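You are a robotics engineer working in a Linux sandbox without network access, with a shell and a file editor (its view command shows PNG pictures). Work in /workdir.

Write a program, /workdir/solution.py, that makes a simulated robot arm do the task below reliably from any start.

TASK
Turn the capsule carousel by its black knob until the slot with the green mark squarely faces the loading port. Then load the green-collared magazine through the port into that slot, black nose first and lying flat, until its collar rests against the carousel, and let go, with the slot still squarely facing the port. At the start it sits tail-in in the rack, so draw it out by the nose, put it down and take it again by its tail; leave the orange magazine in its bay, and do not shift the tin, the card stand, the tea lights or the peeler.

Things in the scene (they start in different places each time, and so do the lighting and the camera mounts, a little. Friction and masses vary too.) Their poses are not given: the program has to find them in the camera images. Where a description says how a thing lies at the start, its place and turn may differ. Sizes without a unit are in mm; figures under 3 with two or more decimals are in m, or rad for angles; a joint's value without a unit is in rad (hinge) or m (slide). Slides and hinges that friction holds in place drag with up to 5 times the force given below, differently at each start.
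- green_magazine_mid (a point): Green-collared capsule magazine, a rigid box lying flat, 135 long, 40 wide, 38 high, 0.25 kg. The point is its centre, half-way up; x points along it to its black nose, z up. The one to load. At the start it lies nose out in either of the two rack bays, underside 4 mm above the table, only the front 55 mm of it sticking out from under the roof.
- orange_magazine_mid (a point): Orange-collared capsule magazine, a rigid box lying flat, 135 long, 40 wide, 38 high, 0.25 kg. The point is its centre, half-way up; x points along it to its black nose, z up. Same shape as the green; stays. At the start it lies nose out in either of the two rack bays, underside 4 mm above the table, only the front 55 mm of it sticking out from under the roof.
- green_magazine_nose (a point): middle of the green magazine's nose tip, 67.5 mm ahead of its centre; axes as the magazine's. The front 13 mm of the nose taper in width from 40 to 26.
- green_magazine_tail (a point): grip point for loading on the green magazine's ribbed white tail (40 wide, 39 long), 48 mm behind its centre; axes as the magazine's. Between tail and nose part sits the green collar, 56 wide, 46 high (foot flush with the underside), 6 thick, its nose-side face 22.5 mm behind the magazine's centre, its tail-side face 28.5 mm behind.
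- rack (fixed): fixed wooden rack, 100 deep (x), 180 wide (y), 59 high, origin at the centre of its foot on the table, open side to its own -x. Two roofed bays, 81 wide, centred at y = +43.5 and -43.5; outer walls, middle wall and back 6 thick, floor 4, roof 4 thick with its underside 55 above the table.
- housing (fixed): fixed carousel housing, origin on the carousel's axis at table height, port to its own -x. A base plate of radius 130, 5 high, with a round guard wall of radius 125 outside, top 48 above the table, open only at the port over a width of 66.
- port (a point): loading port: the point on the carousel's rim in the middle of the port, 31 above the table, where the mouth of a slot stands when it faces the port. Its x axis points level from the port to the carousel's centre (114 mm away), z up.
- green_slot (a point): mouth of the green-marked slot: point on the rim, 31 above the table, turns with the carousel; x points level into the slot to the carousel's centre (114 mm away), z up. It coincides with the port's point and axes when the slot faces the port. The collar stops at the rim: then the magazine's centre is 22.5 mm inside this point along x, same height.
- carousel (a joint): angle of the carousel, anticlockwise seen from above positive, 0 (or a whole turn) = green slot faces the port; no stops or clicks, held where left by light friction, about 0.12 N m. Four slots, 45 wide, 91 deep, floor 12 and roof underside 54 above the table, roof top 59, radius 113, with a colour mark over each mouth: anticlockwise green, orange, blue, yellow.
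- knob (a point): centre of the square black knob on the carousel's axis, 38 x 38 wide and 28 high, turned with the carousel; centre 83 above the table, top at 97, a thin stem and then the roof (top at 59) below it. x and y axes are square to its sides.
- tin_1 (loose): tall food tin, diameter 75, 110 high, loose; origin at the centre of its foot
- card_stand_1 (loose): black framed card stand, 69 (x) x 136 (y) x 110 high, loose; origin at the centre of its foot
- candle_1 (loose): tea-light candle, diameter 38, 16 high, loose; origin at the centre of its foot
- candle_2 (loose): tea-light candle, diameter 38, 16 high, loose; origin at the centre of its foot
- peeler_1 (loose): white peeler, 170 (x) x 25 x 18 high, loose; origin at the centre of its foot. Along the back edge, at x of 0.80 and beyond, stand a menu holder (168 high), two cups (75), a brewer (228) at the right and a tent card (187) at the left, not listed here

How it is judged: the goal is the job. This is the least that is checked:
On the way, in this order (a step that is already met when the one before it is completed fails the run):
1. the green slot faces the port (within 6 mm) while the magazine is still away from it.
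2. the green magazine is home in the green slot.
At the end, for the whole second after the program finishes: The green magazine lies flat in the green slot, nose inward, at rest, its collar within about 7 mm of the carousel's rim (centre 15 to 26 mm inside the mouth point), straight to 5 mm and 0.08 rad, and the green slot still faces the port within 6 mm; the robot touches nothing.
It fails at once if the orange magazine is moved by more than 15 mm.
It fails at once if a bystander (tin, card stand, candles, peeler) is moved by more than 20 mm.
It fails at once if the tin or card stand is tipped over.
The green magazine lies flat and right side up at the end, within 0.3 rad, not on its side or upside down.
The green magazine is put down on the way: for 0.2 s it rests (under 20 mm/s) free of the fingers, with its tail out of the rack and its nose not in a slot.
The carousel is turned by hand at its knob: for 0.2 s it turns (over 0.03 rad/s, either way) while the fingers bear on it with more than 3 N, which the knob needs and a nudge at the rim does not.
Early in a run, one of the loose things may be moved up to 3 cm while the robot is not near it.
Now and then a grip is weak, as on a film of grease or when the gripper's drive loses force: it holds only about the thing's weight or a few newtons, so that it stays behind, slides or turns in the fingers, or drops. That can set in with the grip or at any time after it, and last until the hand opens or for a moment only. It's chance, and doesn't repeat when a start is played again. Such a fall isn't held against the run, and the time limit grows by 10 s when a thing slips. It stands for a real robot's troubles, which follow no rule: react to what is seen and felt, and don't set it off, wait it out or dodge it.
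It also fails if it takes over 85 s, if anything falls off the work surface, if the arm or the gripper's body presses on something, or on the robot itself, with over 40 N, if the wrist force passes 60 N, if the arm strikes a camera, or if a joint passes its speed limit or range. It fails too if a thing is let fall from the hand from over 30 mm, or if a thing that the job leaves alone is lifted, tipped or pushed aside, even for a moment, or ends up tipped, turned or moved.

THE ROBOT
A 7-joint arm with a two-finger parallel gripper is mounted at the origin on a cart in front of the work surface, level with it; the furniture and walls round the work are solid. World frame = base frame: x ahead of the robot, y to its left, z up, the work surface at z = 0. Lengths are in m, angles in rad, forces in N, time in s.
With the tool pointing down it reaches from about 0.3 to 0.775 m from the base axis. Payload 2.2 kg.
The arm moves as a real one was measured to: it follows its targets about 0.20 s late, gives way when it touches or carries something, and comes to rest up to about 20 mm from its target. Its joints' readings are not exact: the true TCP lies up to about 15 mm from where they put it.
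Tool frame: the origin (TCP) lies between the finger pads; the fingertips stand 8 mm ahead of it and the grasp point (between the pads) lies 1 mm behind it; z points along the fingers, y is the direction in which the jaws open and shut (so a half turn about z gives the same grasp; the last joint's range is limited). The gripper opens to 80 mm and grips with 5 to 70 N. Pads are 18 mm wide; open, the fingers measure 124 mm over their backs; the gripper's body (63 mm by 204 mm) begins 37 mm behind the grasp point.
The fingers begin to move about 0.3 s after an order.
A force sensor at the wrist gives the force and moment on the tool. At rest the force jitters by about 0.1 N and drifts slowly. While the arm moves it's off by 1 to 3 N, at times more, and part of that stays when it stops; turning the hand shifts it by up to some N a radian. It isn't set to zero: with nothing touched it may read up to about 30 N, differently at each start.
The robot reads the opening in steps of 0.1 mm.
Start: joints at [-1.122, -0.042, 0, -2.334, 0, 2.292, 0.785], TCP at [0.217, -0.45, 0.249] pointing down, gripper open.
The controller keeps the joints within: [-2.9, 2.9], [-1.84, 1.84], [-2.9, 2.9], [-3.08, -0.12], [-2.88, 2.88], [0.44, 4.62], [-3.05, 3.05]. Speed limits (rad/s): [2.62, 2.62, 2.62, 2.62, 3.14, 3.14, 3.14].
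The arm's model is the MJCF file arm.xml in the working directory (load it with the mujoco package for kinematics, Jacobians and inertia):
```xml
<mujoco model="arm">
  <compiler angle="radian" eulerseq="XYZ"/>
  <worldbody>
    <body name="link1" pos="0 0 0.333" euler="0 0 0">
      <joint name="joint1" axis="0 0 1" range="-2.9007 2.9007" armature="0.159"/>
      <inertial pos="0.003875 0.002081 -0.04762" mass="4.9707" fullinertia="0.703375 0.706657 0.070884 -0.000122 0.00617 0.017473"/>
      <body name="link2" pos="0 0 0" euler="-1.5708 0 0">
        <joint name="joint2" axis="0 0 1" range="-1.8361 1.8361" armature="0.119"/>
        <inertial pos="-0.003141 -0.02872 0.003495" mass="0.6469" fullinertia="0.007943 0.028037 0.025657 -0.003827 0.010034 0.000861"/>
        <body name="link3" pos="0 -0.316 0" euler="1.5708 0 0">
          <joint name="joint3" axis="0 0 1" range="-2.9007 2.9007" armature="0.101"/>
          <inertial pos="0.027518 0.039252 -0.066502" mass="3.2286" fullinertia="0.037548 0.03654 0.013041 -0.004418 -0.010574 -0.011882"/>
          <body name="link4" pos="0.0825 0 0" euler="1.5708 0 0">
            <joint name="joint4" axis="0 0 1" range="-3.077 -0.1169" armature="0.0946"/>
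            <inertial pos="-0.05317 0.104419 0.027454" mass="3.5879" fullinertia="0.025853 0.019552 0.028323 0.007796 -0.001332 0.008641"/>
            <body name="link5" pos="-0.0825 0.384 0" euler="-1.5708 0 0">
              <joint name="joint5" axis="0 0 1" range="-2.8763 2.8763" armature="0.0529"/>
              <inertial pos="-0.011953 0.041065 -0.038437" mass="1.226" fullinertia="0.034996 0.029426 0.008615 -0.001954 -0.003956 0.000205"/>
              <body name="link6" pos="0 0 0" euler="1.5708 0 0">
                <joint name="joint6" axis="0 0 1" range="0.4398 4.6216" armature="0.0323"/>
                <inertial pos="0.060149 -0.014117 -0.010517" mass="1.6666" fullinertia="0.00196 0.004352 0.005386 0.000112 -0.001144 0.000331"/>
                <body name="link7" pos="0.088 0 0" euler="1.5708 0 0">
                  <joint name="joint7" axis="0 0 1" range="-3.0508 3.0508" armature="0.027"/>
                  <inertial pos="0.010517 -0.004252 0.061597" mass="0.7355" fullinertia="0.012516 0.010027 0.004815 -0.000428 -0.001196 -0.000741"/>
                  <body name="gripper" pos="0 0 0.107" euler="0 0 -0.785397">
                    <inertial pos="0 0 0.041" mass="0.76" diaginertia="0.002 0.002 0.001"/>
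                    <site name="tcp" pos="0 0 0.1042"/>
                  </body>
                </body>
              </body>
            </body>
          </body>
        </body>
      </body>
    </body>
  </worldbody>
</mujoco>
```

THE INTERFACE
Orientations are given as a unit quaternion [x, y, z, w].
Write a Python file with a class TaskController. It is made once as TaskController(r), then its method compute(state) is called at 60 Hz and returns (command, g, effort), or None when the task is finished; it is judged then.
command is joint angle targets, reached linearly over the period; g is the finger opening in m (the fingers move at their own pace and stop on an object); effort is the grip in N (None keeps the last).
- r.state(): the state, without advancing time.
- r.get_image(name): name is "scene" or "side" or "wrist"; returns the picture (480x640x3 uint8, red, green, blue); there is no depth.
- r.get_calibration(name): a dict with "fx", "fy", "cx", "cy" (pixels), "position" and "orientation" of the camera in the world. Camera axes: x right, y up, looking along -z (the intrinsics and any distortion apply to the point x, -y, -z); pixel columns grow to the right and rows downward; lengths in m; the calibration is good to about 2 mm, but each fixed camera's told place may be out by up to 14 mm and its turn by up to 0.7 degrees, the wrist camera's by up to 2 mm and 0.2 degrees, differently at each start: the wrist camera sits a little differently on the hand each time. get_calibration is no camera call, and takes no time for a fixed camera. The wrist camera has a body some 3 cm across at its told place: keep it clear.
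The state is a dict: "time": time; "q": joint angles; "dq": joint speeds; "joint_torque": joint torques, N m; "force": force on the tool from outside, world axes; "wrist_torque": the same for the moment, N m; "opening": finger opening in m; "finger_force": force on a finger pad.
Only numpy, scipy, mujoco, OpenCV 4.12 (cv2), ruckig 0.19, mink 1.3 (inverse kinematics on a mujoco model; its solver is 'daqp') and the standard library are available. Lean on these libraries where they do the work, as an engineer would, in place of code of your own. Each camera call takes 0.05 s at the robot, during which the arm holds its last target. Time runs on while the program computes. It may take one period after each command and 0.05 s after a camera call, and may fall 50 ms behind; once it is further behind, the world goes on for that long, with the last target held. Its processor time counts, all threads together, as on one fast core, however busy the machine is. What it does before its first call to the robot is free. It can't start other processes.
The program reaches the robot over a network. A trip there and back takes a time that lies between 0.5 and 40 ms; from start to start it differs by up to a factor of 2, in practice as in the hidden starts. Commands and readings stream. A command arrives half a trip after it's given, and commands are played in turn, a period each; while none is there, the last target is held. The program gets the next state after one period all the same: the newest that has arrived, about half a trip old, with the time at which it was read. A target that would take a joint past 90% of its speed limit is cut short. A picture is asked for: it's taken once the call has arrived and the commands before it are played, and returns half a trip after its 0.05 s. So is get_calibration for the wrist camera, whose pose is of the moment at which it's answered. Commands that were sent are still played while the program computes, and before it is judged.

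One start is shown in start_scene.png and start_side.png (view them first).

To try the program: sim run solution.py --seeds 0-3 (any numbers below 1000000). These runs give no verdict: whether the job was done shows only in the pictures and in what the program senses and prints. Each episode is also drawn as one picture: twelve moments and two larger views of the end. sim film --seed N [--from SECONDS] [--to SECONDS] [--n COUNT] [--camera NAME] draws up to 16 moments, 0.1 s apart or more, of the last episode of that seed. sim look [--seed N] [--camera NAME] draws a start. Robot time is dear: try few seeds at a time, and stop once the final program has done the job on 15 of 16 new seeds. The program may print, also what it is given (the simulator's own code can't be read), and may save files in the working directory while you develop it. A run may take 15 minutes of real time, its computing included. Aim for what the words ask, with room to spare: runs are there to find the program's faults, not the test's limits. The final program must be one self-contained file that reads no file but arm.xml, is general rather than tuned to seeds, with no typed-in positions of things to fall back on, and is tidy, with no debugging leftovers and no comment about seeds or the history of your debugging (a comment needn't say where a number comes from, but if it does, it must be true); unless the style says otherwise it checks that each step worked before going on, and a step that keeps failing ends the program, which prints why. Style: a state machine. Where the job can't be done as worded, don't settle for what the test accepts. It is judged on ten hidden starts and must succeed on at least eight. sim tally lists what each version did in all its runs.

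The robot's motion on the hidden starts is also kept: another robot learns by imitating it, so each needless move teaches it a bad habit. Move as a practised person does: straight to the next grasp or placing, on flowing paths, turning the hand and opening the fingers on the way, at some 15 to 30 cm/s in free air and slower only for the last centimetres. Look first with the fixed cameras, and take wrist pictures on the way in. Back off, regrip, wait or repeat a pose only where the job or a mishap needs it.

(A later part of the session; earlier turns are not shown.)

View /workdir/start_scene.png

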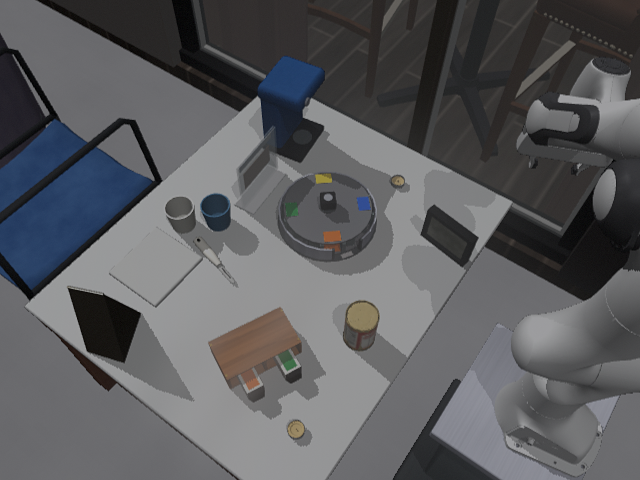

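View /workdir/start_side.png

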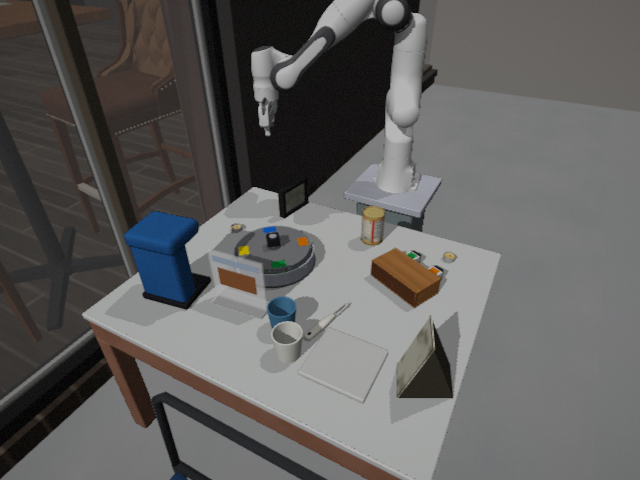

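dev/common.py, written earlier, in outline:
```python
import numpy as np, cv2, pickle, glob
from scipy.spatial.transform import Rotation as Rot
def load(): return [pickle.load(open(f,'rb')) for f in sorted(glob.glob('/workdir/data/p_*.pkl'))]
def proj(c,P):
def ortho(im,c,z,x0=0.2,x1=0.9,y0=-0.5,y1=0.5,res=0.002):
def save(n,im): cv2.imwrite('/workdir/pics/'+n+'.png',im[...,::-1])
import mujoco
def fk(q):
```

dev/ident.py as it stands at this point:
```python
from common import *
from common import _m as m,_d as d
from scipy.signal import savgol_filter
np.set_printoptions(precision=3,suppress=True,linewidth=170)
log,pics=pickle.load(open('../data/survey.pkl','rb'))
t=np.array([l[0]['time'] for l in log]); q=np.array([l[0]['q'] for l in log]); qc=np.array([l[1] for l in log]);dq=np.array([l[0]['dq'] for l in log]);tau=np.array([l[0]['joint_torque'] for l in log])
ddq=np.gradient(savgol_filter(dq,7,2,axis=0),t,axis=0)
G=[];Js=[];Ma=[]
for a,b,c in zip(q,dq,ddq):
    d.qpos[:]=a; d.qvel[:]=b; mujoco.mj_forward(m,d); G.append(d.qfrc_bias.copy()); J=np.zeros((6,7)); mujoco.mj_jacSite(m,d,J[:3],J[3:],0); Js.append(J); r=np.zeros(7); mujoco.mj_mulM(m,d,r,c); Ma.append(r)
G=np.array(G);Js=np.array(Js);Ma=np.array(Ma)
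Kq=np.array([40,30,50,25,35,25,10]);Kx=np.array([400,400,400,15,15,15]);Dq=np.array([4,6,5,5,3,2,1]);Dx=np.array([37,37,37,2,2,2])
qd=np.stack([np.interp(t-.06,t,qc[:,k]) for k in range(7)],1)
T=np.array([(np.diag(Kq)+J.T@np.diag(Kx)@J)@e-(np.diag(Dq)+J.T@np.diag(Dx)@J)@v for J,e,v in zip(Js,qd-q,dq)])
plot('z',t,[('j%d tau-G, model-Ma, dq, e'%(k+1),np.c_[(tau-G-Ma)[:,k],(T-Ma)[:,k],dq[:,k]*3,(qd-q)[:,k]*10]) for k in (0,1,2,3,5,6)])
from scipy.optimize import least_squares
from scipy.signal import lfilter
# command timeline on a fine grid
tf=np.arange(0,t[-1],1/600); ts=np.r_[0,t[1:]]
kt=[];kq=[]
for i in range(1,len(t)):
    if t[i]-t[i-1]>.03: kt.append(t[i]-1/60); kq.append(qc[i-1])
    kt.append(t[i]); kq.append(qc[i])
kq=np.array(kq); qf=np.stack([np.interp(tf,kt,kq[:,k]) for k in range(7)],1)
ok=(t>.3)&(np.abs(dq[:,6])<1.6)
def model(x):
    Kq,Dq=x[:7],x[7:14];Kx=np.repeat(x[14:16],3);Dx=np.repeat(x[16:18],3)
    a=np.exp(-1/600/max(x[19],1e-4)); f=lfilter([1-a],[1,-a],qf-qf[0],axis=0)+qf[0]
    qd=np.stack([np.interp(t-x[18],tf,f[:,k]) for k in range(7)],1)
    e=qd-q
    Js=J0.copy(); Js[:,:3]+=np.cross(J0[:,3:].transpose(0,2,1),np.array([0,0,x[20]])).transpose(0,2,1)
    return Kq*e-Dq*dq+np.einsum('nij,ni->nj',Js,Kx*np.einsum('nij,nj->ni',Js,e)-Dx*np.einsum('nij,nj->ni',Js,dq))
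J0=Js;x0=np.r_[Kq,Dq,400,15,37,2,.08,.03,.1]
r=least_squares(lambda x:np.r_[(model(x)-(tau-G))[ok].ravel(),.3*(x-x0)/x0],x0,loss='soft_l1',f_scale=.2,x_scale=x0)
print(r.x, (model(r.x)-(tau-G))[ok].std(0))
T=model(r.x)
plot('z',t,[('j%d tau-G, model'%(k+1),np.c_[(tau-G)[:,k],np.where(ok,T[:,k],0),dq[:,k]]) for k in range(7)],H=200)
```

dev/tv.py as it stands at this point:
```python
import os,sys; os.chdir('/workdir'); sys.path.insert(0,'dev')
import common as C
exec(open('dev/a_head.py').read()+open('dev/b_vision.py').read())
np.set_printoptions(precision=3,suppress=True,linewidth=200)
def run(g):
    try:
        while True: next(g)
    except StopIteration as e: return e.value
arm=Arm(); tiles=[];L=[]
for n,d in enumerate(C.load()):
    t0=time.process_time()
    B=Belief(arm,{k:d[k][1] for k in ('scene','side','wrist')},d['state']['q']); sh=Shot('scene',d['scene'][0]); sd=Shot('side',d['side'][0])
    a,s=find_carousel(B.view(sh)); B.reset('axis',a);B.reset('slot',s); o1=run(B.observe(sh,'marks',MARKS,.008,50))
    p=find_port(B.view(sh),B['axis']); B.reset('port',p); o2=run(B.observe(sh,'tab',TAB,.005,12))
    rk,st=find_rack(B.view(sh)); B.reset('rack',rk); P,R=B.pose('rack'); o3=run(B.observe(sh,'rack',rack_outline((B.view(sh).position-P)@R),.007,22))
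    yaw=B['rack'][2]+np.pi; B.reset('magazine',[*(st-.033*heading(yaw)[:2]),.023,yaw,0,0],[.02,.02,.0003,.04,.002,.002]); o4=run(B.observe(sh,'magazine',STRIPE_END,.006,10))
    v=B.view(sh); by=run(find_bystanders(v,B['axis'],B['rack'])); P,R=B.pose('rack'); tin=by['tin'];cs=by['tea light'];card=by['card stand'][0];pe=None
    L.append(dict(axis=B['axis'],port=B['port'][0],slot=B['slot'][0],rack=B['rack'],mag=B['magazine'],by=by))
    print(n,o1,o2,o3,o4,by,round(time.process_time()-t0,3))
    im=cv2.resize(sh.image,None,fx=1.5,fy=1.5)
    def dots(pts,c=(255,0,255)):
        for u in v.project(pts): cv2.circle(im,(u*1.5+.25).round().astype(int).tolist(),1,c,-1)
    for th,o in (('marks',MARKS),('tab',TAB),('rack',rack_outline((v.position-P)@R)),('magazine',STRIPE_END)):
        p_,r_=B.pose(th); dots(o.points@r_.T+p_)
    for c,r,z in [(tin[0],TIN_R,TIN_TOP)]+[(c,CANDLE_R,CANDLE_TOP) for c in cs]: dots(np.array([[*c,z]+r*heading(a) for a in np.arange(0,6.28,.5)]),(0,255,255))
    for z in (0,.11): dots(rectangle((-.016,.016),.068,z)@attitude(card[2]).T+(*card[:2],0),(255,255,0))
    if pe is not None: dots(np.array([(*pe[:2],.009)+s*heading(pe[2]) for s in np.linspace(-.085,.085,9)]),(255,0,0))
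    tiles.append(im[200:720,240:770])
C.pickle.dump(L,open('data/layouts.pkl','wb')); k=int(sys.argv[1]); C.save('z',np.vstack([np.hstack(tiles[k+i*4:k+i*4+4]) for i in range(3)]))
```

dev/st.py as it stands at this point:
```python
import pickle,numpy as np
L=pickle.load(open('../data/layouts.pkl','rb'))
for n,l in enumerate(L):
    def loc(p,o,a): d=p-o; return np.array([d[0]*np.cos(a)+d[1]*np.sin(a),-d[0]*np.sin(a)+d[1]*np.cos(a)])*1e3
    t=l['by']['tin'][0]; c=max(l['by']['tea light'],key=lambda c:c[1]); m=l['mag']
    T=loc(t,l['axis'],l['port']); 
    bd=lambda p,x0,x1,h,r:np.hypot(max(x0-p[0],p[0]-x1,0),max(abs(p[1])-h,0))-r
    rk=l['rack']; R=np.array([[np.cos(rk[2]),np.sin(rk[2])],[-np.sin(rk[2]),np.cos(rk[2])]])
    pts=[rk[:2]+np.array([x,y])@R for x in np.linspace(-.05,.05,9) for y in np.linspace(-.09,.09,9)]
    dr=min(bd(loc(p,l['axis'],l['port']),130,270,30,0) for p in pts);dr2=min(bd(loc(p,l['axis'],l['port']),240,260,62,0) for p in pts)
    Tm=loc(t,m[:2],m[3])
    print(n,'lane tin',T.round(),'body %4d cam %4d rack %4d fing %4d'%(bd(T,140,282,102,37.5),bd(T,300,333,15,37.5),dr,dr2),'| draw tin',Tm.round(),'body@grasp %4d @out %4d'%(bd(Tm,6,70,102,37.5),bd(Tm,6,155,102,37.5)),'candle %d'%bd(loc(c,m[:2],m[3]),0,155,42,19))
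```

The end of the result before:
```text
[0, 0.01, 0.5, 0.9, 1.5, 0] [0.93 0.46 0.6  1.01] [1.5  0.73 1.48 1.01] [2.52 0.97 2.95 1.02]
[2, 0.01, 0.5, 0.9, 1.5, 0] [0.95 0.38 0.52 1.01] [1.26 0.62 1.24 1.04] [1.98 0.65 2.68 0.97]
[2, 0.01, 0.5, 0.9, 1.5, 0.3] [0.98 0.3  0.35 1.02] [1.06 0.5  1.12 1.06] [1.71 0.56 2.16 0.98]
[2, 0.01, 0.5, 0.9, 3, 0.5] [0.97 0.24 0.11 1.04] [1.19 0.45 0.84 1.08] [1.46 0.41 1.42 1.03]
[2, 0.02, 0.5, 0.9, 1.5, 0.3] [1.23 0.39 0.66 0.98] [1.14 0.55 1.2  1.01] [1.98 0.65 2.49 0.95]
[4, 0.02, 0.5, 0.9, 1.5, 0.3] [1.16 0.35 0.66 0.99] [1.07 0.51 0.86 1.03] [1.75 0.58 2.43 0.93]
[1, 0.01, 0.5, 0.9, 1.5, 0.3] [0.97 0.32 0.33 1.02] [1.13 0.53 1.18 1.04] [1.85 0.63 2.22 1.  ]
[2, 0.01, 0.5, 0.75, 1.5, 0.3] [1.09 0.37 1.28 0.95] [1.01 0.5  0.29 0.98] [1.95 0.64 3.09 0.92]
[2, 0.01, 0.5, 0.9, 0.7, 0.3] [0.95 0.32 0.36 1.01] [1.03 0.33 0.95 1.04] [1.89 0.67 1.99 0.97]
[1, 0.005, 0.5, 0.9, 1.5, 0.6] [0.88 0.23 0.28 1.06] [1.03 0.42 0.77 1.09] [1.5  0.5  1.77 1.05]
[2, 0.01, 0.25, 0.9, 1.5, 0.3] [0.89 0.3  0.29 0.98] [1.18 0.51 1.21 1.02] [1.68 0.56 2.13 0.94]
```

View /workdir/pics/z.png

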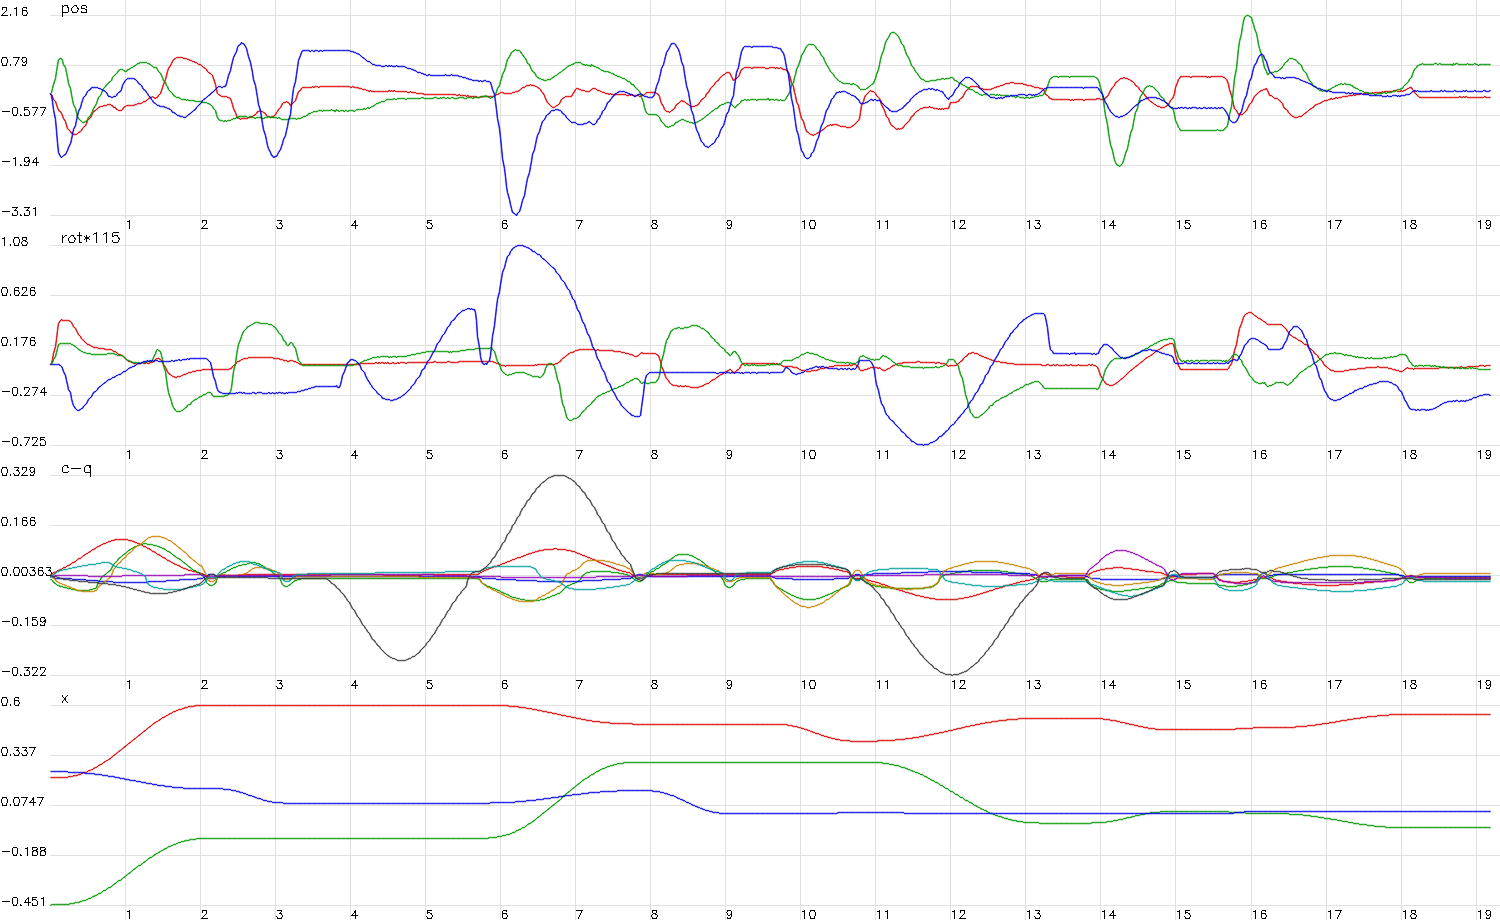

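```bash
cd /workdir/dev; sed -i 's/P\[0\]/1.5/;s/P\[1\]/0.007/;s/P\[2\]/0.4/;s/P\[3\]/0.9/;s/P\[4\]/2.0/;s/P\[5\]/0.5/' d_servo.py
cat > c_plan.py <<'E'
# ------------------------------------------------------------------ planning
# A hand pose is (x, y, z, yaw, pitch) of a frame at the TCP with z up the hand and x towards the
# wrist camera. The magazine is always held with the camera on its tail side.

NOSE_GRIPS = ((0.038, 0.010, 0.0), (0.031, 0.012, 0.20))  # x, z in the magazine's frame; hand pitch
TAIL_GRIPS = tuple((-0.049, 0.009, -lean) for lean in (0.0, 0.2, 0.38))
OPEN = 0.062
ENTRY_R = 0.119  # of the nose tip, lined up in the port
ROOM, LEAST_SHARE = 0.016, 0.2  # clearance wanted from a loose thing, and the share of it that must remain


def attitudes(poses):
    cy, sy, cp, sp = (f(poses[..., i]) for i in (3, 4) for f in (np.cos, np.sin))
    entries = [cy * cp, -sy, cy * sp, sy * cp, cy, sy * sp, -sp, 0 * cy, cp]
    return np.stack(entries, -1).reshape(poses.shape[:-1] + (3, 3))


def raised(pose, height):
    return pose + np.array([0, 0, height, 0, 0])


def free_yaw(yaw, position):
    """The yaw, give or take whole turns, that lies in the last joint's range."""
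    middle = bearing(position) + np.pi / 4
    return middle + wrap(yaw - middle)


def hand_on(magazine, grip):
    """Hand pose that holds a magazine lying at (x, y, z, yaw, pitch) with a grip."""
    position = magazine[:3] + attitude(*magazine[3:5]) @ (grip[0], 0, grip[1])
    return np.array([*position, free_yaw(magazine[3] + np.pi, position), grip[2] - magazine[4]])


def magazine_in(hand, grip):
    """The inverse of hand_on."""
    yaw, pitch = hand[3] + np.pi, grip[2] - hand[4]
    return np.array([*(hand[:3] - attitude(yaw, pitch) @ (grip[0], 0, grip[1])), yaw, pitch])


def spline_basis(count, samples):
    degree = min(3, count - 1)
    knots = np.r_[[0] * degree, np.linspace(0, 1, count - degree + 1), [1] * degree]
    return BSpline.design_matrix(np.linspace(0, 1, samples), knots, degree).toarray()


def curve(*points, samples=200):
    """A smooth path from the first point to the last that rounds off the corners between."""
    return spline_basis(len(points), samples) @ np.array(points)


def hop(start, end):
    """From the nose over the collar to the tail."""
    return curve(start, raised(start, 0.025), raised(0.85 * start + 0.15 * end, 0.045),
                 raised(0.1 * start + 0.9 * end, 0.045), raised(end, 0.025), end)


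class Solids:
    """Boxes, each rounded out sideways by a radius: a box without width is an upright drum."""

    def __init__(self, rows):
        self.name, self.centre, self.rotation, self.half, self.radius, self.room = map(np.array, zip(*rows))


def block(name, frame, xs, ys, zs, room=0.0):
    low, high = np.array([xs, ys, zs], float).T
    return name, frame[0] + frame[1] @ (low + high) / 2, frame[1], np.abs(high - low) / 2, 0.0, room


def drum(name, centre, radius, top, room):
    return name, np.array([*centre[:2], top / 2]), np.eye(3), top / 2 * UP, radius, room


def magazine_blocks(name, frame, room=0.0):
    height = (-HALF_HEIGHT, HALF_HEIGHT)
    return [block(name, frame, (-HALF_LENGTH, 0.058), (-HALF_WIDTH, HALF_WIDTH), height, room),
            block(name, frame, (0.058, HALF_LENGTH), (-0.016, 0.016), height, room),
            block(name, frame, COLLAR_X, (-COLLAR_HALF_WIDTH, COLLAR_HALF_WIDTH),
                  (-HALF_HEIGHT, COLLAR_TOP), room)]


def hand_solids(opening, grip=None):
    """The hand in its own frame, with the magazine if a grip is given."""
    own = (np.zeros(3), np.eye(3))
    rows = [block("body", own, (-0.0315, 0.0315), (-0.102, 0.102), (0.038, 0.11)),
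            block("camera", own, (0.051, 0.084), (-0.019, 0.014), (0.068, 0.10))]
    rows += [block("finger", own, (-0.0105, 0.0105), side * (opening / 2 + np.array([0, 0.022])),
                   (-0.008, 0.038)) for side in (-1, 1)]
    if grip is not None:
        held = magazine_in(np.zeros(5), grip)
        frame = (held[:3], attitude(*held[3:]))
        rows += magazine_blocks("magazine", frame)
        rows += [block("fall", frame, (-HALF_LENGTH, HALF_LENGTH), (-HALF_WIDTH, HALF_WIDTH), (-0.12, 0))]
    return Solids(rows)


def world_solids(belief, bystanders, green_bay):
    """Everything but the green magazine, each with the clearance wanted from it."""
    world, rack = (np.zeros(3), np.eye(3)), belief.pose("rack")
    depth, width = (-RACK_HALF[0], RACK_HALF[0]), (-RACK_HALF[1], RACK_HALF[1])
    rows = [block("ground", world, (-1, 2), (-1, 1), (-0.5, 0), 0.010),
            block("ground", rack, depth, width, (-0.1, RACK_FLOOR), 0.002),
            block("back row", world, (BACK_ROW_X, 1.2), (-1, 1), (0, 0.23), 0.008),
            block("rack", rack, depth, width, (0.055, RACK_TOP), 0.003),
            block("rack", rack, (0.044, 0.05), width, (0, RACK_TOP), 0.004)]
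    rows += [block("rack", rack, depth, (y - 0.003, y + 0.003), (0, RACK_TOP), 0.007)
             for y in (-0.087, 0, 0.087)]
    rows += [block("orange magazine", rack, (-0.105, -0.05), -green_bay * BAY_Y + np.array([-0.021, 0.021]),
                   (0, 0.042), 0.012)]
    axis, port = belief["axis"], belief["port"][0]
    rows += [drum("carousel", axis, MOUTH_R, MARK_Z, 0.004), drum("housing", axis, BASE_R, 0.005, 0.004),
             drum("knob", axis, 0.027, 0.097, 0.008)]
    rows += [block("housing", (np.array([*axis, 0]), attitude(port + side)), (0.105, 0.125),
                   (-0.036, 0.036), (0, 0.05), 0.005) for side in (-1.15, -0.58, 0.58, 1.15)]
    rows += [drum("tin", tin, TIN_R, TIN_TOP, ROOM) for tin in bystanders["tin"]]
    rows += [drum("tea light", c, CANDLE_R, CANDLE_TOP, 0.8 * ROOM) for c in bystanders["tea light"]]
    rows += [block("card stand", (np.array([*c[:2], 0]), attitude(c[2])), (-0.022, 0.022),
                   (-CARD_HALF[1], CARD_HALF[1]), (0, CARD_TOP), 1.5 * ROOM) for c in bystanders["card stand"]]
    return Solids(rows)


class Planner:
    """Clearances between the hand and the world, and paths that keep them."""

    SCALE = np.array([1, 1, 1, 0.09, 0.2])  # makes the angles comparable with lengths
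    POINTS, SAMPLES = 18, 72

    def __init__(self, world, hand):
        self.world, self.hand = world, hand
        self.extent = ((np.abs(world.rotation) @ world.half[..., None])[..., 0]
                       + world.radius[:, None] * (1, 1, 0))
        # What the magazine would fall on is better not passed over, but may be.
        fall = hand.name == "fall"
        self.weight = np.where(fall[:, None], 0.15 * np.isin(world.name, ("tea light", "orange magazine")), 1.0)
        self.binding = ~fall[:, None] & (world.name != "ground")

    def gaps(self, poses, part, thing):
        """Separating-axis distance between a part of the hand and a thing, pair by pair."""
        hand, world, frames = self.hand, self.world, attitudes(poses)
        rotation, half = frames @ hand.rotation[part], hand.half[part]
        offset = world.centre[thing] - poses[:, :3] - np.einsum("nij,nj->ni", frames, hand.centre[part])
        level = offset.copy()
        level[:, 2] -= np.clip(offset[:, 2], -world.half[thing, 2], world.half[thing, 2])
        nearest = np.einsum("nij,nj->ni", rotation, np.clip(np.einsum("nji,nj->ni", rotation, level), -half, half))
        radial = (level - 0.999 * nearest) * (1, 1, 0) + (1e-9, 0, 0)
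        radial /= np.linalg.norm(radial, axis=1, keepdims=True)
        axes = np.concatenate([rotation, world.rotation[thing], radial[..., None]], axis=2).transpose(0, 2, 1)
        spans = (np.abs(axes @ rotation) @ half[..., None]
                 + np.abs(axes @ world.rotation[thing]) @ world.half[thing][..., None])[..., 0]
        spans += world.radius[thing, None] * np.hypot(axes[..., 0], axes[..., 1])
        return (np.abs(axes @ offset[..., None])[..., 0] - spans).max(axis=1)

    def tight_spots(self, poses, times=1.0):
        """Pose, part, thing and share of the wanted clearance, wherever that is under `times`."""
        frames = attitudes(poses)[:, None]
        centres = poses[:, None, :3] + (frames @ self.hand.centre[..., None])[..., 0]
        extents = (np.abs(frames @ self.hand.rotation) @ self.hand.half[..., None])[..., 0]
        near = self.weight > 0
        for k in range(3):
            apart = np.abs(centres[..., k, None] - self.world.centre[:, k]) - extents[..., k, None]
            near = near & (apart < self.extent[:, k] + times * self.world.room)
        at, part, thing = np.nonzero(near)
        share = self.gaps(poses[at], part, thing) / self.world.room[thing]
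        return tuple(values[share < times] for values in (at, part, thing, share))

    def shares(self, poses, times=1.0):
        """The least share of the wanted clearance at each pose, up to `times`."""
        at, part, thing, share = self.tight_spots(poses, times)
        least, binding = np.full(len(poses), float(times)), self.binding[part, thing]
        np.minimum.at(least, at[binding], share[binding])
        return least

    def tightest(self, poses):
        """The least share of the wanted clearance along a path, and the thing it is at."""
        _, part, thing, share = self.tight_spots(poses)
        share = np.where(self.binding[part, thing] | (self.world.name[thing] == "ground")
                         & (share * self.world.room[thing] < -0.003), share, 1.0)
        return (share.min(), self.world.name[thing[share.argmin()]]) if len(share) else (1.0, "")

    def smooth(self, guess, rounds=30):
        """Bends a path (Levenberg-Marquardt on a B-spline) to be short, smooth, level and clear.

        Its ends stay, and it arrives along its last piece. Returns the spline's control points."""
        count, scale = self.POINTS, self.SCALE
        basis = spline_basis(count, self.SAMPLES)
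        points, free = guess * scale, slice(1, count - 2)
        finer = np.interp(np.arange(count), (0, 0.45 * count, 0.6 * count), (1.8, 1.8, 1.0))
        shape = np.vstack([2.0 * finer[1:, None] * np.diff(np.eye(count), axis=0),
                           9.0 * finer[1:-1, None] * np.diff(np.eye(count), 2, axis=0)])
        rest = np.linspace(points[0], points[-1], count)
        pull = np.array([0, 0, 0.5, 0, 4.0])  # towards low and level
        stiffness = np.kron(shape.T @ shape, np.eye(5)) + np.kron(np.eye(count), np.diag(pull))
        chosen = np.arange(count * 5).reshape(count, 5)[free].ravel()

        def assess(points):
            poses = basis @ points / scale
            at, part, thing, share = self.tight_spots(poses)
            weight = 0.07 * self.weight[part, thing] * np.where(self.binding[part, thing], 1.0, 0.4)
            steep = 4.0 * (share < 0.4) * (self.weight[part, thing] == 1)
            steep *= self.binding[part, thing] | (share < 0)
            miss = weight * (1 - share + steep * (0.4 * self.binding[part, thing] - share))
            cost = np.sum((shape @ points) ** 2) + np.sum(pull * (points - rest) ** 2) + miss @ miss
            return cost, poses[at], at, part, thing, share, miss, -weight * (1 + steep)

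        now, damping = assess(points), 3.0
        for _ in range(rounds):
            cost, poses, at, part, thing, share, miss, slope = now
            nudged = (poses + 1e-4 * np.diag(1 / scale)[:, None]).reshape(-1, 5)
            change = self.gaps(nudged, np.tile(part, 5), np.tile(thing, 5)).reshape(5, -1)
            gradient = (change / self.world.room[thing] - share).T * slope[:, None] * 1e4
            jac = (basis[at][:, :, None] * gradient[:, None]).reshape(len(at), count * 5)
            downhill = jac.T @ miss + (shape.T @ shape @ points + pull * (points - rest)).ravel()
            hessian = (jac.T @ jac + stiffness)[np.ix_(chosen, chosen)]
            yield
            for _ in range(5):
                trial = points.copy()
                trial[free] -= np.linalg.solve(hessian + damping * np.eye(len(chosen)),
                                               downhill[chosen]).reshape(-1, 5)
                then = assess(trial)
                yield
                if then[0] < cost:
                    points, now, damping = trial, then, damping / 3
                    break
                damping = damping * 6 + 3
            if now[0] > 0.997 * cost:
                break
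        return points / scale

    def spread(self, *waypoints):
        """Control points along straight lines through the waypoints; the last two are kept."""
        waypoints = np.array(waypoints)
        lengths = np.r_[0, np.cumsum(np.linalg.norm(np.diff(waypoints[:-1], axis=0) * self.SCALE, axis=1) + 1e-6)]
        places = lengths[-1] * np.linspace(0, 1, self.POINTS - 1) ** 1.3
        return np.vstack([np.array([np.interp(places, lengths, c) for c in waypoints[:-1].T]).T, waypoints[-1]])

    def best_of(self, guesses):
        """Smooths guesses until one is roomy. Returns (share of clearance, tightest thing, points)."""
        best = (-np.inf, "", None)
        for guess in guesses:
            points = yield from self.smooth(guess)
            found = (*self.tightest(curve(*points)), points)
            if found[0] > best[0] + 0.05:
                best = found
            if best[0] > 0.7:
                break
        return best


def on_port_line(belief, nose_r, z):
    """Pose of a magazine that points at the carousel's axis through the port."""
    port = belief["port"][0]
    return np.array([*(belief["axis"] + (nose_r + HALF_LENGTH) * heading(port)[:2]), z, port + np.pi, 0])


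def resting_place(belief, swing, shift):
    """On the table before the port, swung about its nose and shifted sideways."""
    pose = on_port_line(belief, BASE_R + 0.009 + 0.016 * abs(np.sin(swing)), HALF_HEIGHT)
    pose[:3] += HALF_LENGTH * (heading(pose[3]) - heading(pose[3] + swing)) + shift * heading(pose[3] + np.pi / 2)
    pose[3] += swing
    return pose


def loading_share(world, belief, resting, grip):
    """Clearance, and the tightest thing, for taking a magazine by its tail and bringing it to the port."""
    take, entry = hand_on(resting, grip), hand_on(on_port_line(belief, ENTRY_R, SLOT_Z), grip)
    return min(Planner(world, hand_solids(OPEN)).tightest(np.linspace(raised(take, 0.04), take, 3)),
               Planner(world, hand_solids(2 * HALF_WIDTH, grip)).tightest(np.vstack([take, entry])))


def choose_resting_place(world, belief):
    """The straightest place and the most upright tail grip that leave room: (share, thing, place, grip)."""
    places = [(0.0, 0.0)] + [(side * swing, side * shift) for swing in (0.25, 0.5, 0.8, 1.1)
                             for shift in (0.0, -0.025, 0.025) for side in (1, -1)]
    best = (-np.inf,)
    for place in places:
        resting = resting_place(belief, *place)
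        at_nose = Planner(world, hand_solids(OPEN, NOSE_GRIPS[0])).tightest(hand_on(resting, NOSE_GRIPS[0])[None])
        for grip in TAIL_GRIPS:
            found = (*min(at_nose, loading_share(world, belief, resting, grip)), place, grip)
            if found[0] > best[0] + 0.08:
                best = found
            if best[0] > 0.85:
                return best
            yield
    return best


def carry_guesses(planner, magazine, grip, goal, draw):
    """Ways to the hand pose `goal`: `draw` ahead, straight or swerving, then on at some height."""
    start = hand_on(magazine, grip)
    for swerve, height in ((0, 0.012), (0, 0.075), (0.5, 0.075), (-0.5, 0.075), (0, 0.135),
                           (0.9, 0.135), (-0.9, 0.135)):
        if draw > 0 or swerve == 0:
            out = magazine + (0, 0, 0.003, swerve, 0)
            out[:3] += (draw - HALF_LENGTH) * heading(magazine[3]) + HALF_LENGTH * heading(out[3])
            out = hand_on(out, grip)
            out[3] = start[3] + swerve
            yield planner.spread(start, out, raised(out, height), raised(goal, height), raised(goal, 0.008), goal)


def depth_in_rack(belief, magazine):
    """How far the magazine's tail lies under the rack's roof; negative if it is out."""
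    position, rotation = belief.pose("rack")
    x, y, _ = (magazine[:3] - HALF_LENGTH * heading(magazine[3]) - position) @ rotation
    return x + RACK_HALF[0] if abs(y) < RACK_HALF[1] and x < RACK_HALF[0] else -1.0


def plan_carry(world, belief, magazine, resting):
    """Nose grip and path to the resting place: (share, tightest thing, control points, grip)."""
    best = (-np.inf, "", None, None)
    for grip in NOSE_GRIPS:
        take = hand_on(magazine, grip)
        reach = Planner(world, hand_solids(OPEN)).tightest(np.linspace(raised(take, 0.08), take, 5))
        found = (*reach, None)
        if reach[0] > best[0]:
            planner = Planner(world, hand_solids(2 * HALF_WIDTH, grip))
            draw = max(depth_in_rack(belief, magazine) + 0.012, 0)
            found = yield from planner.best_of(carry_guesses(planner, magazine, grip, hand_on(resting, grip), draw))
        found = (*min(reach, found[:2]), found[2], grip)
        if found[0] > best[0] + 0.05:
            best = found
        if best[0] > 0.7:
            break
    return best


E
cat > tp.py <<'E'
import os,sys; os.environ['OPENBLAS_NUM_THREADS']='1'; os.chdir('/workdir'); sys.path.insert(0,'dev')
import common as C
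exec(''.join(open('dev/'+f).read() for f in ('a_head.py','b_vision.py','c_plan.py')))
np.set_printoptions(precision=3,suppress=True,linewidth=200)
def run(g):
    try:
        while True: next(g)
    except StopIteration as e: return e.value
L=C.pickle.load(open('data/layouts.pkl','rb')); d=C.load()[0]; arm=Arm()
def draw(world,hand,path):
    im=np.full((420,480,3),255,np.uint8); px=lambda p:np.stack([(.48-p[...,1])*600,(.85-p[...,0])*680*600/680],-1).astype(np.int32)
    def box(c,R,h,col): cv2.polylines(im,[cv2.convexHull(px(c+(np.array([[i,j,k] for i in(-1,1) for j in(-1,1) for k in(-1,1)])*h)@R.T))],True,col,1,cv2.LINE_AA)
    for n,c,R,h,r in zip(world.name,world.centre,world.rotation,world.half,world.radius):
        if r>0: cv2.circle(im,px(c).tolist(),int(r*600),(0,0,0),1,cv2.LINE_AA)
        else: box(c,R,h,(0,0,0))
    if path is None: return im
    for p in path[::22].tolist()+[path[-1]]:
        p=np.array(p);F=attitudes(p)
        for n,c,R,h in zip(hand.name,hand.centre,hand.rotation,hand.half):
            if n=='magazine': box(p[:3]+F@c,F@R,h,(0,160,0))
            if n=='body': box(p[:3]+F@c,F@R,h,(190,190,255))
    cv2.polylines(im,[px(path[:,:3])],False,(255,0,0),2)
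    for k,col in((2,(255,0,0)),(4,(0,0,255))): cv2.polylines(im,[np.c_[np.arange(200)*2+20,410-path[:,k]*(600 if k==2 else 150)].astype(np.int32)],False,col,1)
    return im
def one(n):
    l=L[n]; t0=time.process_time()
    B=Belief(arm,{k:d[k][1] for k in ('scene','side','wrist')},d['state']['q'])
    for k in('axis','port','rack'): B.reset(k,l[k])
    P,R=B.pose('rack'); bay=np.sign(((l['mag'][:3]-P)@R)[1]); W=world_solids(B,l['by'],bay)
    a=run(choose_resting_place(W,B)); t1=time.process_time()
    b=run(plan_carry(W,B,l['mag'][:5],resting_place(B,*a[2]))); path=curve(*b[2]) if b[2] is not None else None
    s='%d rest %.2f %s %s %.2f | carry %.2f %s %.2f z %.3f pitch %s  t %.2f %.2f %s'%(n,*a[:3],a[3][2],*b[:2],b[3][2],path[:,2].max()-.029,np.array([path[:,4].min(),path[:,4].max()]),t1-t0,time.process_time()-t1,'FAIL' if min(a[0],b[0])<LEAST_SHARE else '')
    im=draw(W,hand_solids(.04,b[3]),path); cv2.putText(im,'%d %.2f %.2f'%(n,a[0],b[0]),(5,15),0,.5,(0,0,0)); return s,im
from multiprocessing import Pool
ns=eval(sys.argv[1]) if len(sys.argv)>1 else range(64)
with Pool(4) as p: r=p.map(one,ns)
for s,_ in r: print(s)
T=[x[1] for x in r]+[r[0][1]*0]*16
C.save('z',np.vstack([np.hstack(T[i*4:i*4+4]) for i in range(4)]))
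E
python tp.py
```

View /workdir/pics/z.png

```text
0 rest 1.00  (0.25, -0.025) -0.20 | carry 0.29 orange magazine 0.00 z 0.061 pitch [-0.005  0.001]  t 0.01 0.25 
1 rest 1.00  (0.0, 0.0) -0.00 | carry 0.39 tin 0.00 z 0.060 pitch [-0.     0.057]  t 0.00 0.22 
2 rest -0.74 tin (1.1, -0.025) -0.38 | carry -0.39 tin 0.00 z 0.059 pitch [-0.005  0.084]  t 0.05 0.21 FAIL
3 rest -0.50 card stand (-0.8, 0.025) -0.00 | carry 0.13 rack 0.20 z 0.089 pitch [0.162 0.235]  t 0.05 0.25 FAIL
4 rest 1.00  (0.0, 0.0) -0.38 | carry 0.30 orange magazine 0.00 z 0.058 pitch [-0.007  0.01 ]  t 0.01 0.13 
5 rest 1.00 rack (0.0, 0.0) -0.00 | carry 0.49 tin 0.00 z 0.062 pitch [-0.009  0.002]  t 0.00 0.13 
6 rest 1.00  (0.0, 0.0) -0.38 | carry 0.37 tea light 0.20 z 0.068 pitch [0.179 0.235]  t 0.00 0.19 
7 rest 1.00  (0.0, 0.0) -0.38 | carry 0.58 tin 0.00 z 0.016 pitch [-0.     0.016]  t 0.00 0.12 
8 rest 1.00  (0.0, 0.0) -0.00 | carry 0.37 tin 0.00 z 0.059 pitch [-0.     0.025]  t 0.00 0.12 
9 rest 0.97 tin (0.0, 0.0) -0.38 | carry 0.36 tin 0.00 z 0.059 pitch [-0.008  0.003]  t 0.00 0.27 
10 rest 1.00  (0.0, 0.0) -0.00 | carry 0.69 rack 0.00 z 0.016 pitch [-0.     0.004]  t 0.00 0.10 
11 rest -1.88 rack (0.25, 0.0) -0.00 | carry 0.08 rack 0.20 z 0.087 pitch [0.2   0.598]  t 0.05 0.34 FAIL
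12 rest -0.11 tin (0.0, 0.0) -0.00 | carry 0.73 rack 0.00 z 0.016 pitch [-0.001  0.004]  t 0.05 0.01 FAIL
13 rest 1.00  (0.25, -0.025) -0.38 | carry 0.16 rack 0.20 z 0.066 pitch [0.197 0.203]  t 0.01 0.30 FAIL
14 rest 1.00  (0.0, 0.0) -0.00 | carry -1.59 tin 0.20 z 0.110 pitch [0.2   0.219]  t 0.00 0.28 FAIL
15 rest 0.89 rack (0.5, 0.025) -0.00 | carry 0.13 tin 0.00 z 0.087 pitch [-0.003  0.212]  t 0.02 0.29 FAIL
16 rest 1.00  (0.0, 0.0) -0.00 | carry -0.07 rack 0.20 z 0.075 pitch [0.159 0.233]  t 0.00 0.29 FAIL
17 rest 1.00  (0.0, 0.0) -0.00 | carry 0.71 rack 0.00 z 0.016 pitch [-0.001  0.004]  t 0.00 0.03 
18 rest 0.92 tin (0.0, 0.0) -0.38 | carry 0.51 tin 0.00 z 0.059 pitch [-0.005  0.003]  t 0.00 0.26 
19 rest 0.60 tin (0.8, 0.025) -0.38 | carry 0.40 tin 0.00 z 0.058 pitch [-0.     0.015]  t 0.05 0.13 
20 rest 1.00  (0.0, 0.0) -0.38 | carry 0.15 rack 0.00 z 0.124 pitch [-0.     0.193]  t 0.00 0.26 FAIL
21 rest 1.00  (-0.5, 0.025) -0.38 | carry 0.66 tin 0.00 z 0.017 pitch [-0.     0.017]  t 0.02 0.23 
22 rest 1.00  (-0.25, 0.025) -0.20 | carry 0.34 rack 0.20 z 0.071 pitch [0.195 0.213]  t 0.01 0.27 
23 rest 1.00  (0.0, 0.0) -0.20 | carry 0.50 rack 0.00 z 0.059 pitch [-0.006  0.004]  t 0.00 0.16 
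24 rest 1.00 rack (0.0, 0.0) -0.00 | carry 0.20 rack 0.00 z 0.081 pitch [-0.019  0.004]  t 0.00 0.18 
25 rest 1.00  (0.0, 0.0) -0.00 | carry 0.27 rack 0.00 z 0.061 pitch [0.    0.089]  t 0.00 0.26 
26 rest 1.00  (0.0, 0.0) -0.20 | carry 0.24 rack 0.00 z 0.060 pitch [-0.008  0.005]  t 0.00 0.13 
27 rest 1.00  (0.0, 0.0) -0.00 | carry 0.32 rack 0.00 z 0.059 pitch [-0.    0.02]  t 0.00 0.10 
28 rest 1.00 rack (-0.5, -0.0) -0.00 | carry 0.51 rack 0.00 z 0.059 pitch [-0.     0.035]  t 0.02 0.24 
29 rest 0.03 tin (0.25, 0.0) -0.38 | carry 0.27 tin 0.00 z 0.063 pitch [-0.     0.232]  t 0.05 0.24 FAIL
30 rest 1.00  (0.0, 0.0) -0.00 | carry 0.28 rack 0.20 z 0.127 pitch [0.2  0.29]  t 0.00 0.24 
31 rest 1.00  (0.0, 0.0) -0.00 | carry 0.73 rack 0.00 z 0.016 pitch [-0.001  0.004]  t 0.00 0.01 
32 rest -1.88 tin (-0.25, -0.0) -0.00 | carry -0.37 tin 0.00 z 0.016 pitch [-0.015  0.001]  t 0.05 0.25 FAIL
33 rest 1.00  (0.0, 0.0) -0.00 | carry 0.23 rack 0.00 z 0.073 pitch [-0.014  0.113]  t 0.00 0.29 
34 rest 1.00  (0.0, 0.0) -0.00 | carry 0.71 rack 0.00 z 0.016 pitch [-0.     0.006]  t 0.00 0.07 
35 rest -1.88 tin (-0.25, -0.0) -0.00 | carry -1.77 tin 0.00 z 0.061 pitch [-0.05   0.028]  t 0.05 0.19 FAIL
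36 rest 1.00  (0.0, 0.0) -0.20 | carry 0.43 rack 0.00 z 0.060 pitch [-0.     0.019]  t 0.00 0.27 
37 rest 1.00  (0.0, 0.0) -0.00 | carry 0.46 orange magazine 0.00 z 0.058 pitch [-0.003  0.005]  t 0.00 0.19 
38 rest 1.00  (0.0, 0.0) -0.00 | carry 0.20 rack 0.00 z 0.072 pitch [-0.03   0.022]  t 0.00 0.26 
39 rest 1.00  (0.0, 0.0) -0.38 | carry 0.71 rack 0.00 z 0.016 pitch [-0.001  0.003]  t 0.00 0.09 
40 rest 1.00  (-0.8, -0.0) -0.38 | carry 0.29 rack 0.20 z 0.093 pitch [0.157 0.218]  t 0.03 0.23 
41 rest 0.75 tin (0.5, -0.025) -0.20 | carry 0.33 tin 0.20 z 0.116 pitch [0.089 0.218]  t 0.05 0.19 
42 rest 0.12 card stand (0.0, 0.0) -0.00 | carry 0.10 rack 0.00 z 0.059 pitch [-0.     0.035]  t 0.05 0.24 FAIL
43 rest 1.00  (0.0, 0.0) -0.20 | carry 0.45 rack 0.00 z 0.058 pitch [-0.     0.007]  t 0.00 0.26 
44 rest 0.87 card stand (-0.25, 0.025) -0.00 | carry 0.24 rack 0.00 z 0.062 pitch [-0.004  0.005]  t 0.01 0.24 
45 rest 0.58 tin (0.5, -0.025) -0.38 | carry 0.26 rack 0.20 z 0.065 pitch [0.197 0.218]  t 0.05 0.22 
46 rest 0.65 card stand (0.0, 0.0) -0.00 | carry 0.48 rack 0.20 z 0.064 pitch [0.197 0.219]  t 0.05 0.22 
47 rest 0.98 tin (-0.8, -0.025) -0.20 | carry 0.39 tin 0.00 z 0.068 pitch [-0.017  0.013]  t 0.04 0.13 
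48 rest 1.00  (0.8, 0.0) -0.38 | carry 0.28 rack 0.00 z 0.067 pitch [-0.004  0.025]  t 0.03 0.23 
49 rest 0.99 card stand (0.8, -0.025) -0.38 | carry 0.68 rack 0.00 z 0.016 pitch [-0.     0.005]  t 0.03 0.11 
50 rest 0.96 tin (0.0, 0.0) -0.00 | carry 0.53 rack 0.20 z 0.064 pitch [0.191 0.204]  t 0.00 0.23 
51 rest 1.00 rack (0.0, 0.0) -0.00 | carry 0.46 rack 0.00 z 0.069 pitch [-0.018  0.002]  t 0.00 0.16 
52 rest 0.38 tin (-0.5, -0.0) -0.38 | carry 0.44 tin 0.00 z 0.055 pitch [-0.008  0.005]  t 0.05 0.12 
53 rest -1.30 tin (0.8, -0.025) -0.38 | carry -0.82 tin 0.00 z 0.084 pitch [-0.     0.009]  t 0.05 0.26 FAIL
54 rest 1.00  (0.0, 0.0) -0.00 | carry 0.73 rack 0.00 z 0.016 pitch [-0.001  0.004]  t 0.00 0.01 
55 rest 1.00  (0.0, 0.0) -0.20 | carry 0.52 tin 0.00 z 0.060 pitch [-0.007  0.004]  t 0.00 0.13 
56 rest 0.97 tin (0.0, 0.0) -0.38 | carry 0.26 rack 0.00 z 0.066 pitch [-0.     0.012]  t 0.00 0.30 
57 rest 0.33 card stand (-0.25, -0.0) -0.00 | carry 0.46 orange magazine 0.20 z 0.063 pitch [0.176 0.204]  t 0.05 0.25 
58 rest 0.72 tin (0.8, 0.0) -0.38 | carry -0.40 rack 0.20 z 0.118 pitch [0.199 0.644]  t 0.05 0.31 FAIL
59 rest 0.86 tin (-0.5, 0.025) -0.20 | carry 0.73 rack 0.00 z 0.016 pitch [-0.001  0.003]  t 0.02 0.01 
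60 rest -0.08 tin (0.5, -0.025) -0.38 | carry 0.22 rack 0.20 z 0.128 pitch [0.146 0.212]  t 0.05 0.22 FAIL
61 rest 0.89 tin (-0.8, 0.025) -0.20 | carry 0.68 rack 0.00 z 0.016 pitch [-0.001  0.002]  t 0.03 0.13 
62 rest 1.00  (0.0, 0.0) -0.38 | carry 0.57 rack 0.20 z 0.064 pitch [0.193 0.215]  t 0.00 0.25 
63 rest 0.60 tin (-1.1, 0.025) -0.20 | carry 0.20 rack 0.00 z 0.058 pitch [-0.008  0.006]  t 0.05 0.28
```

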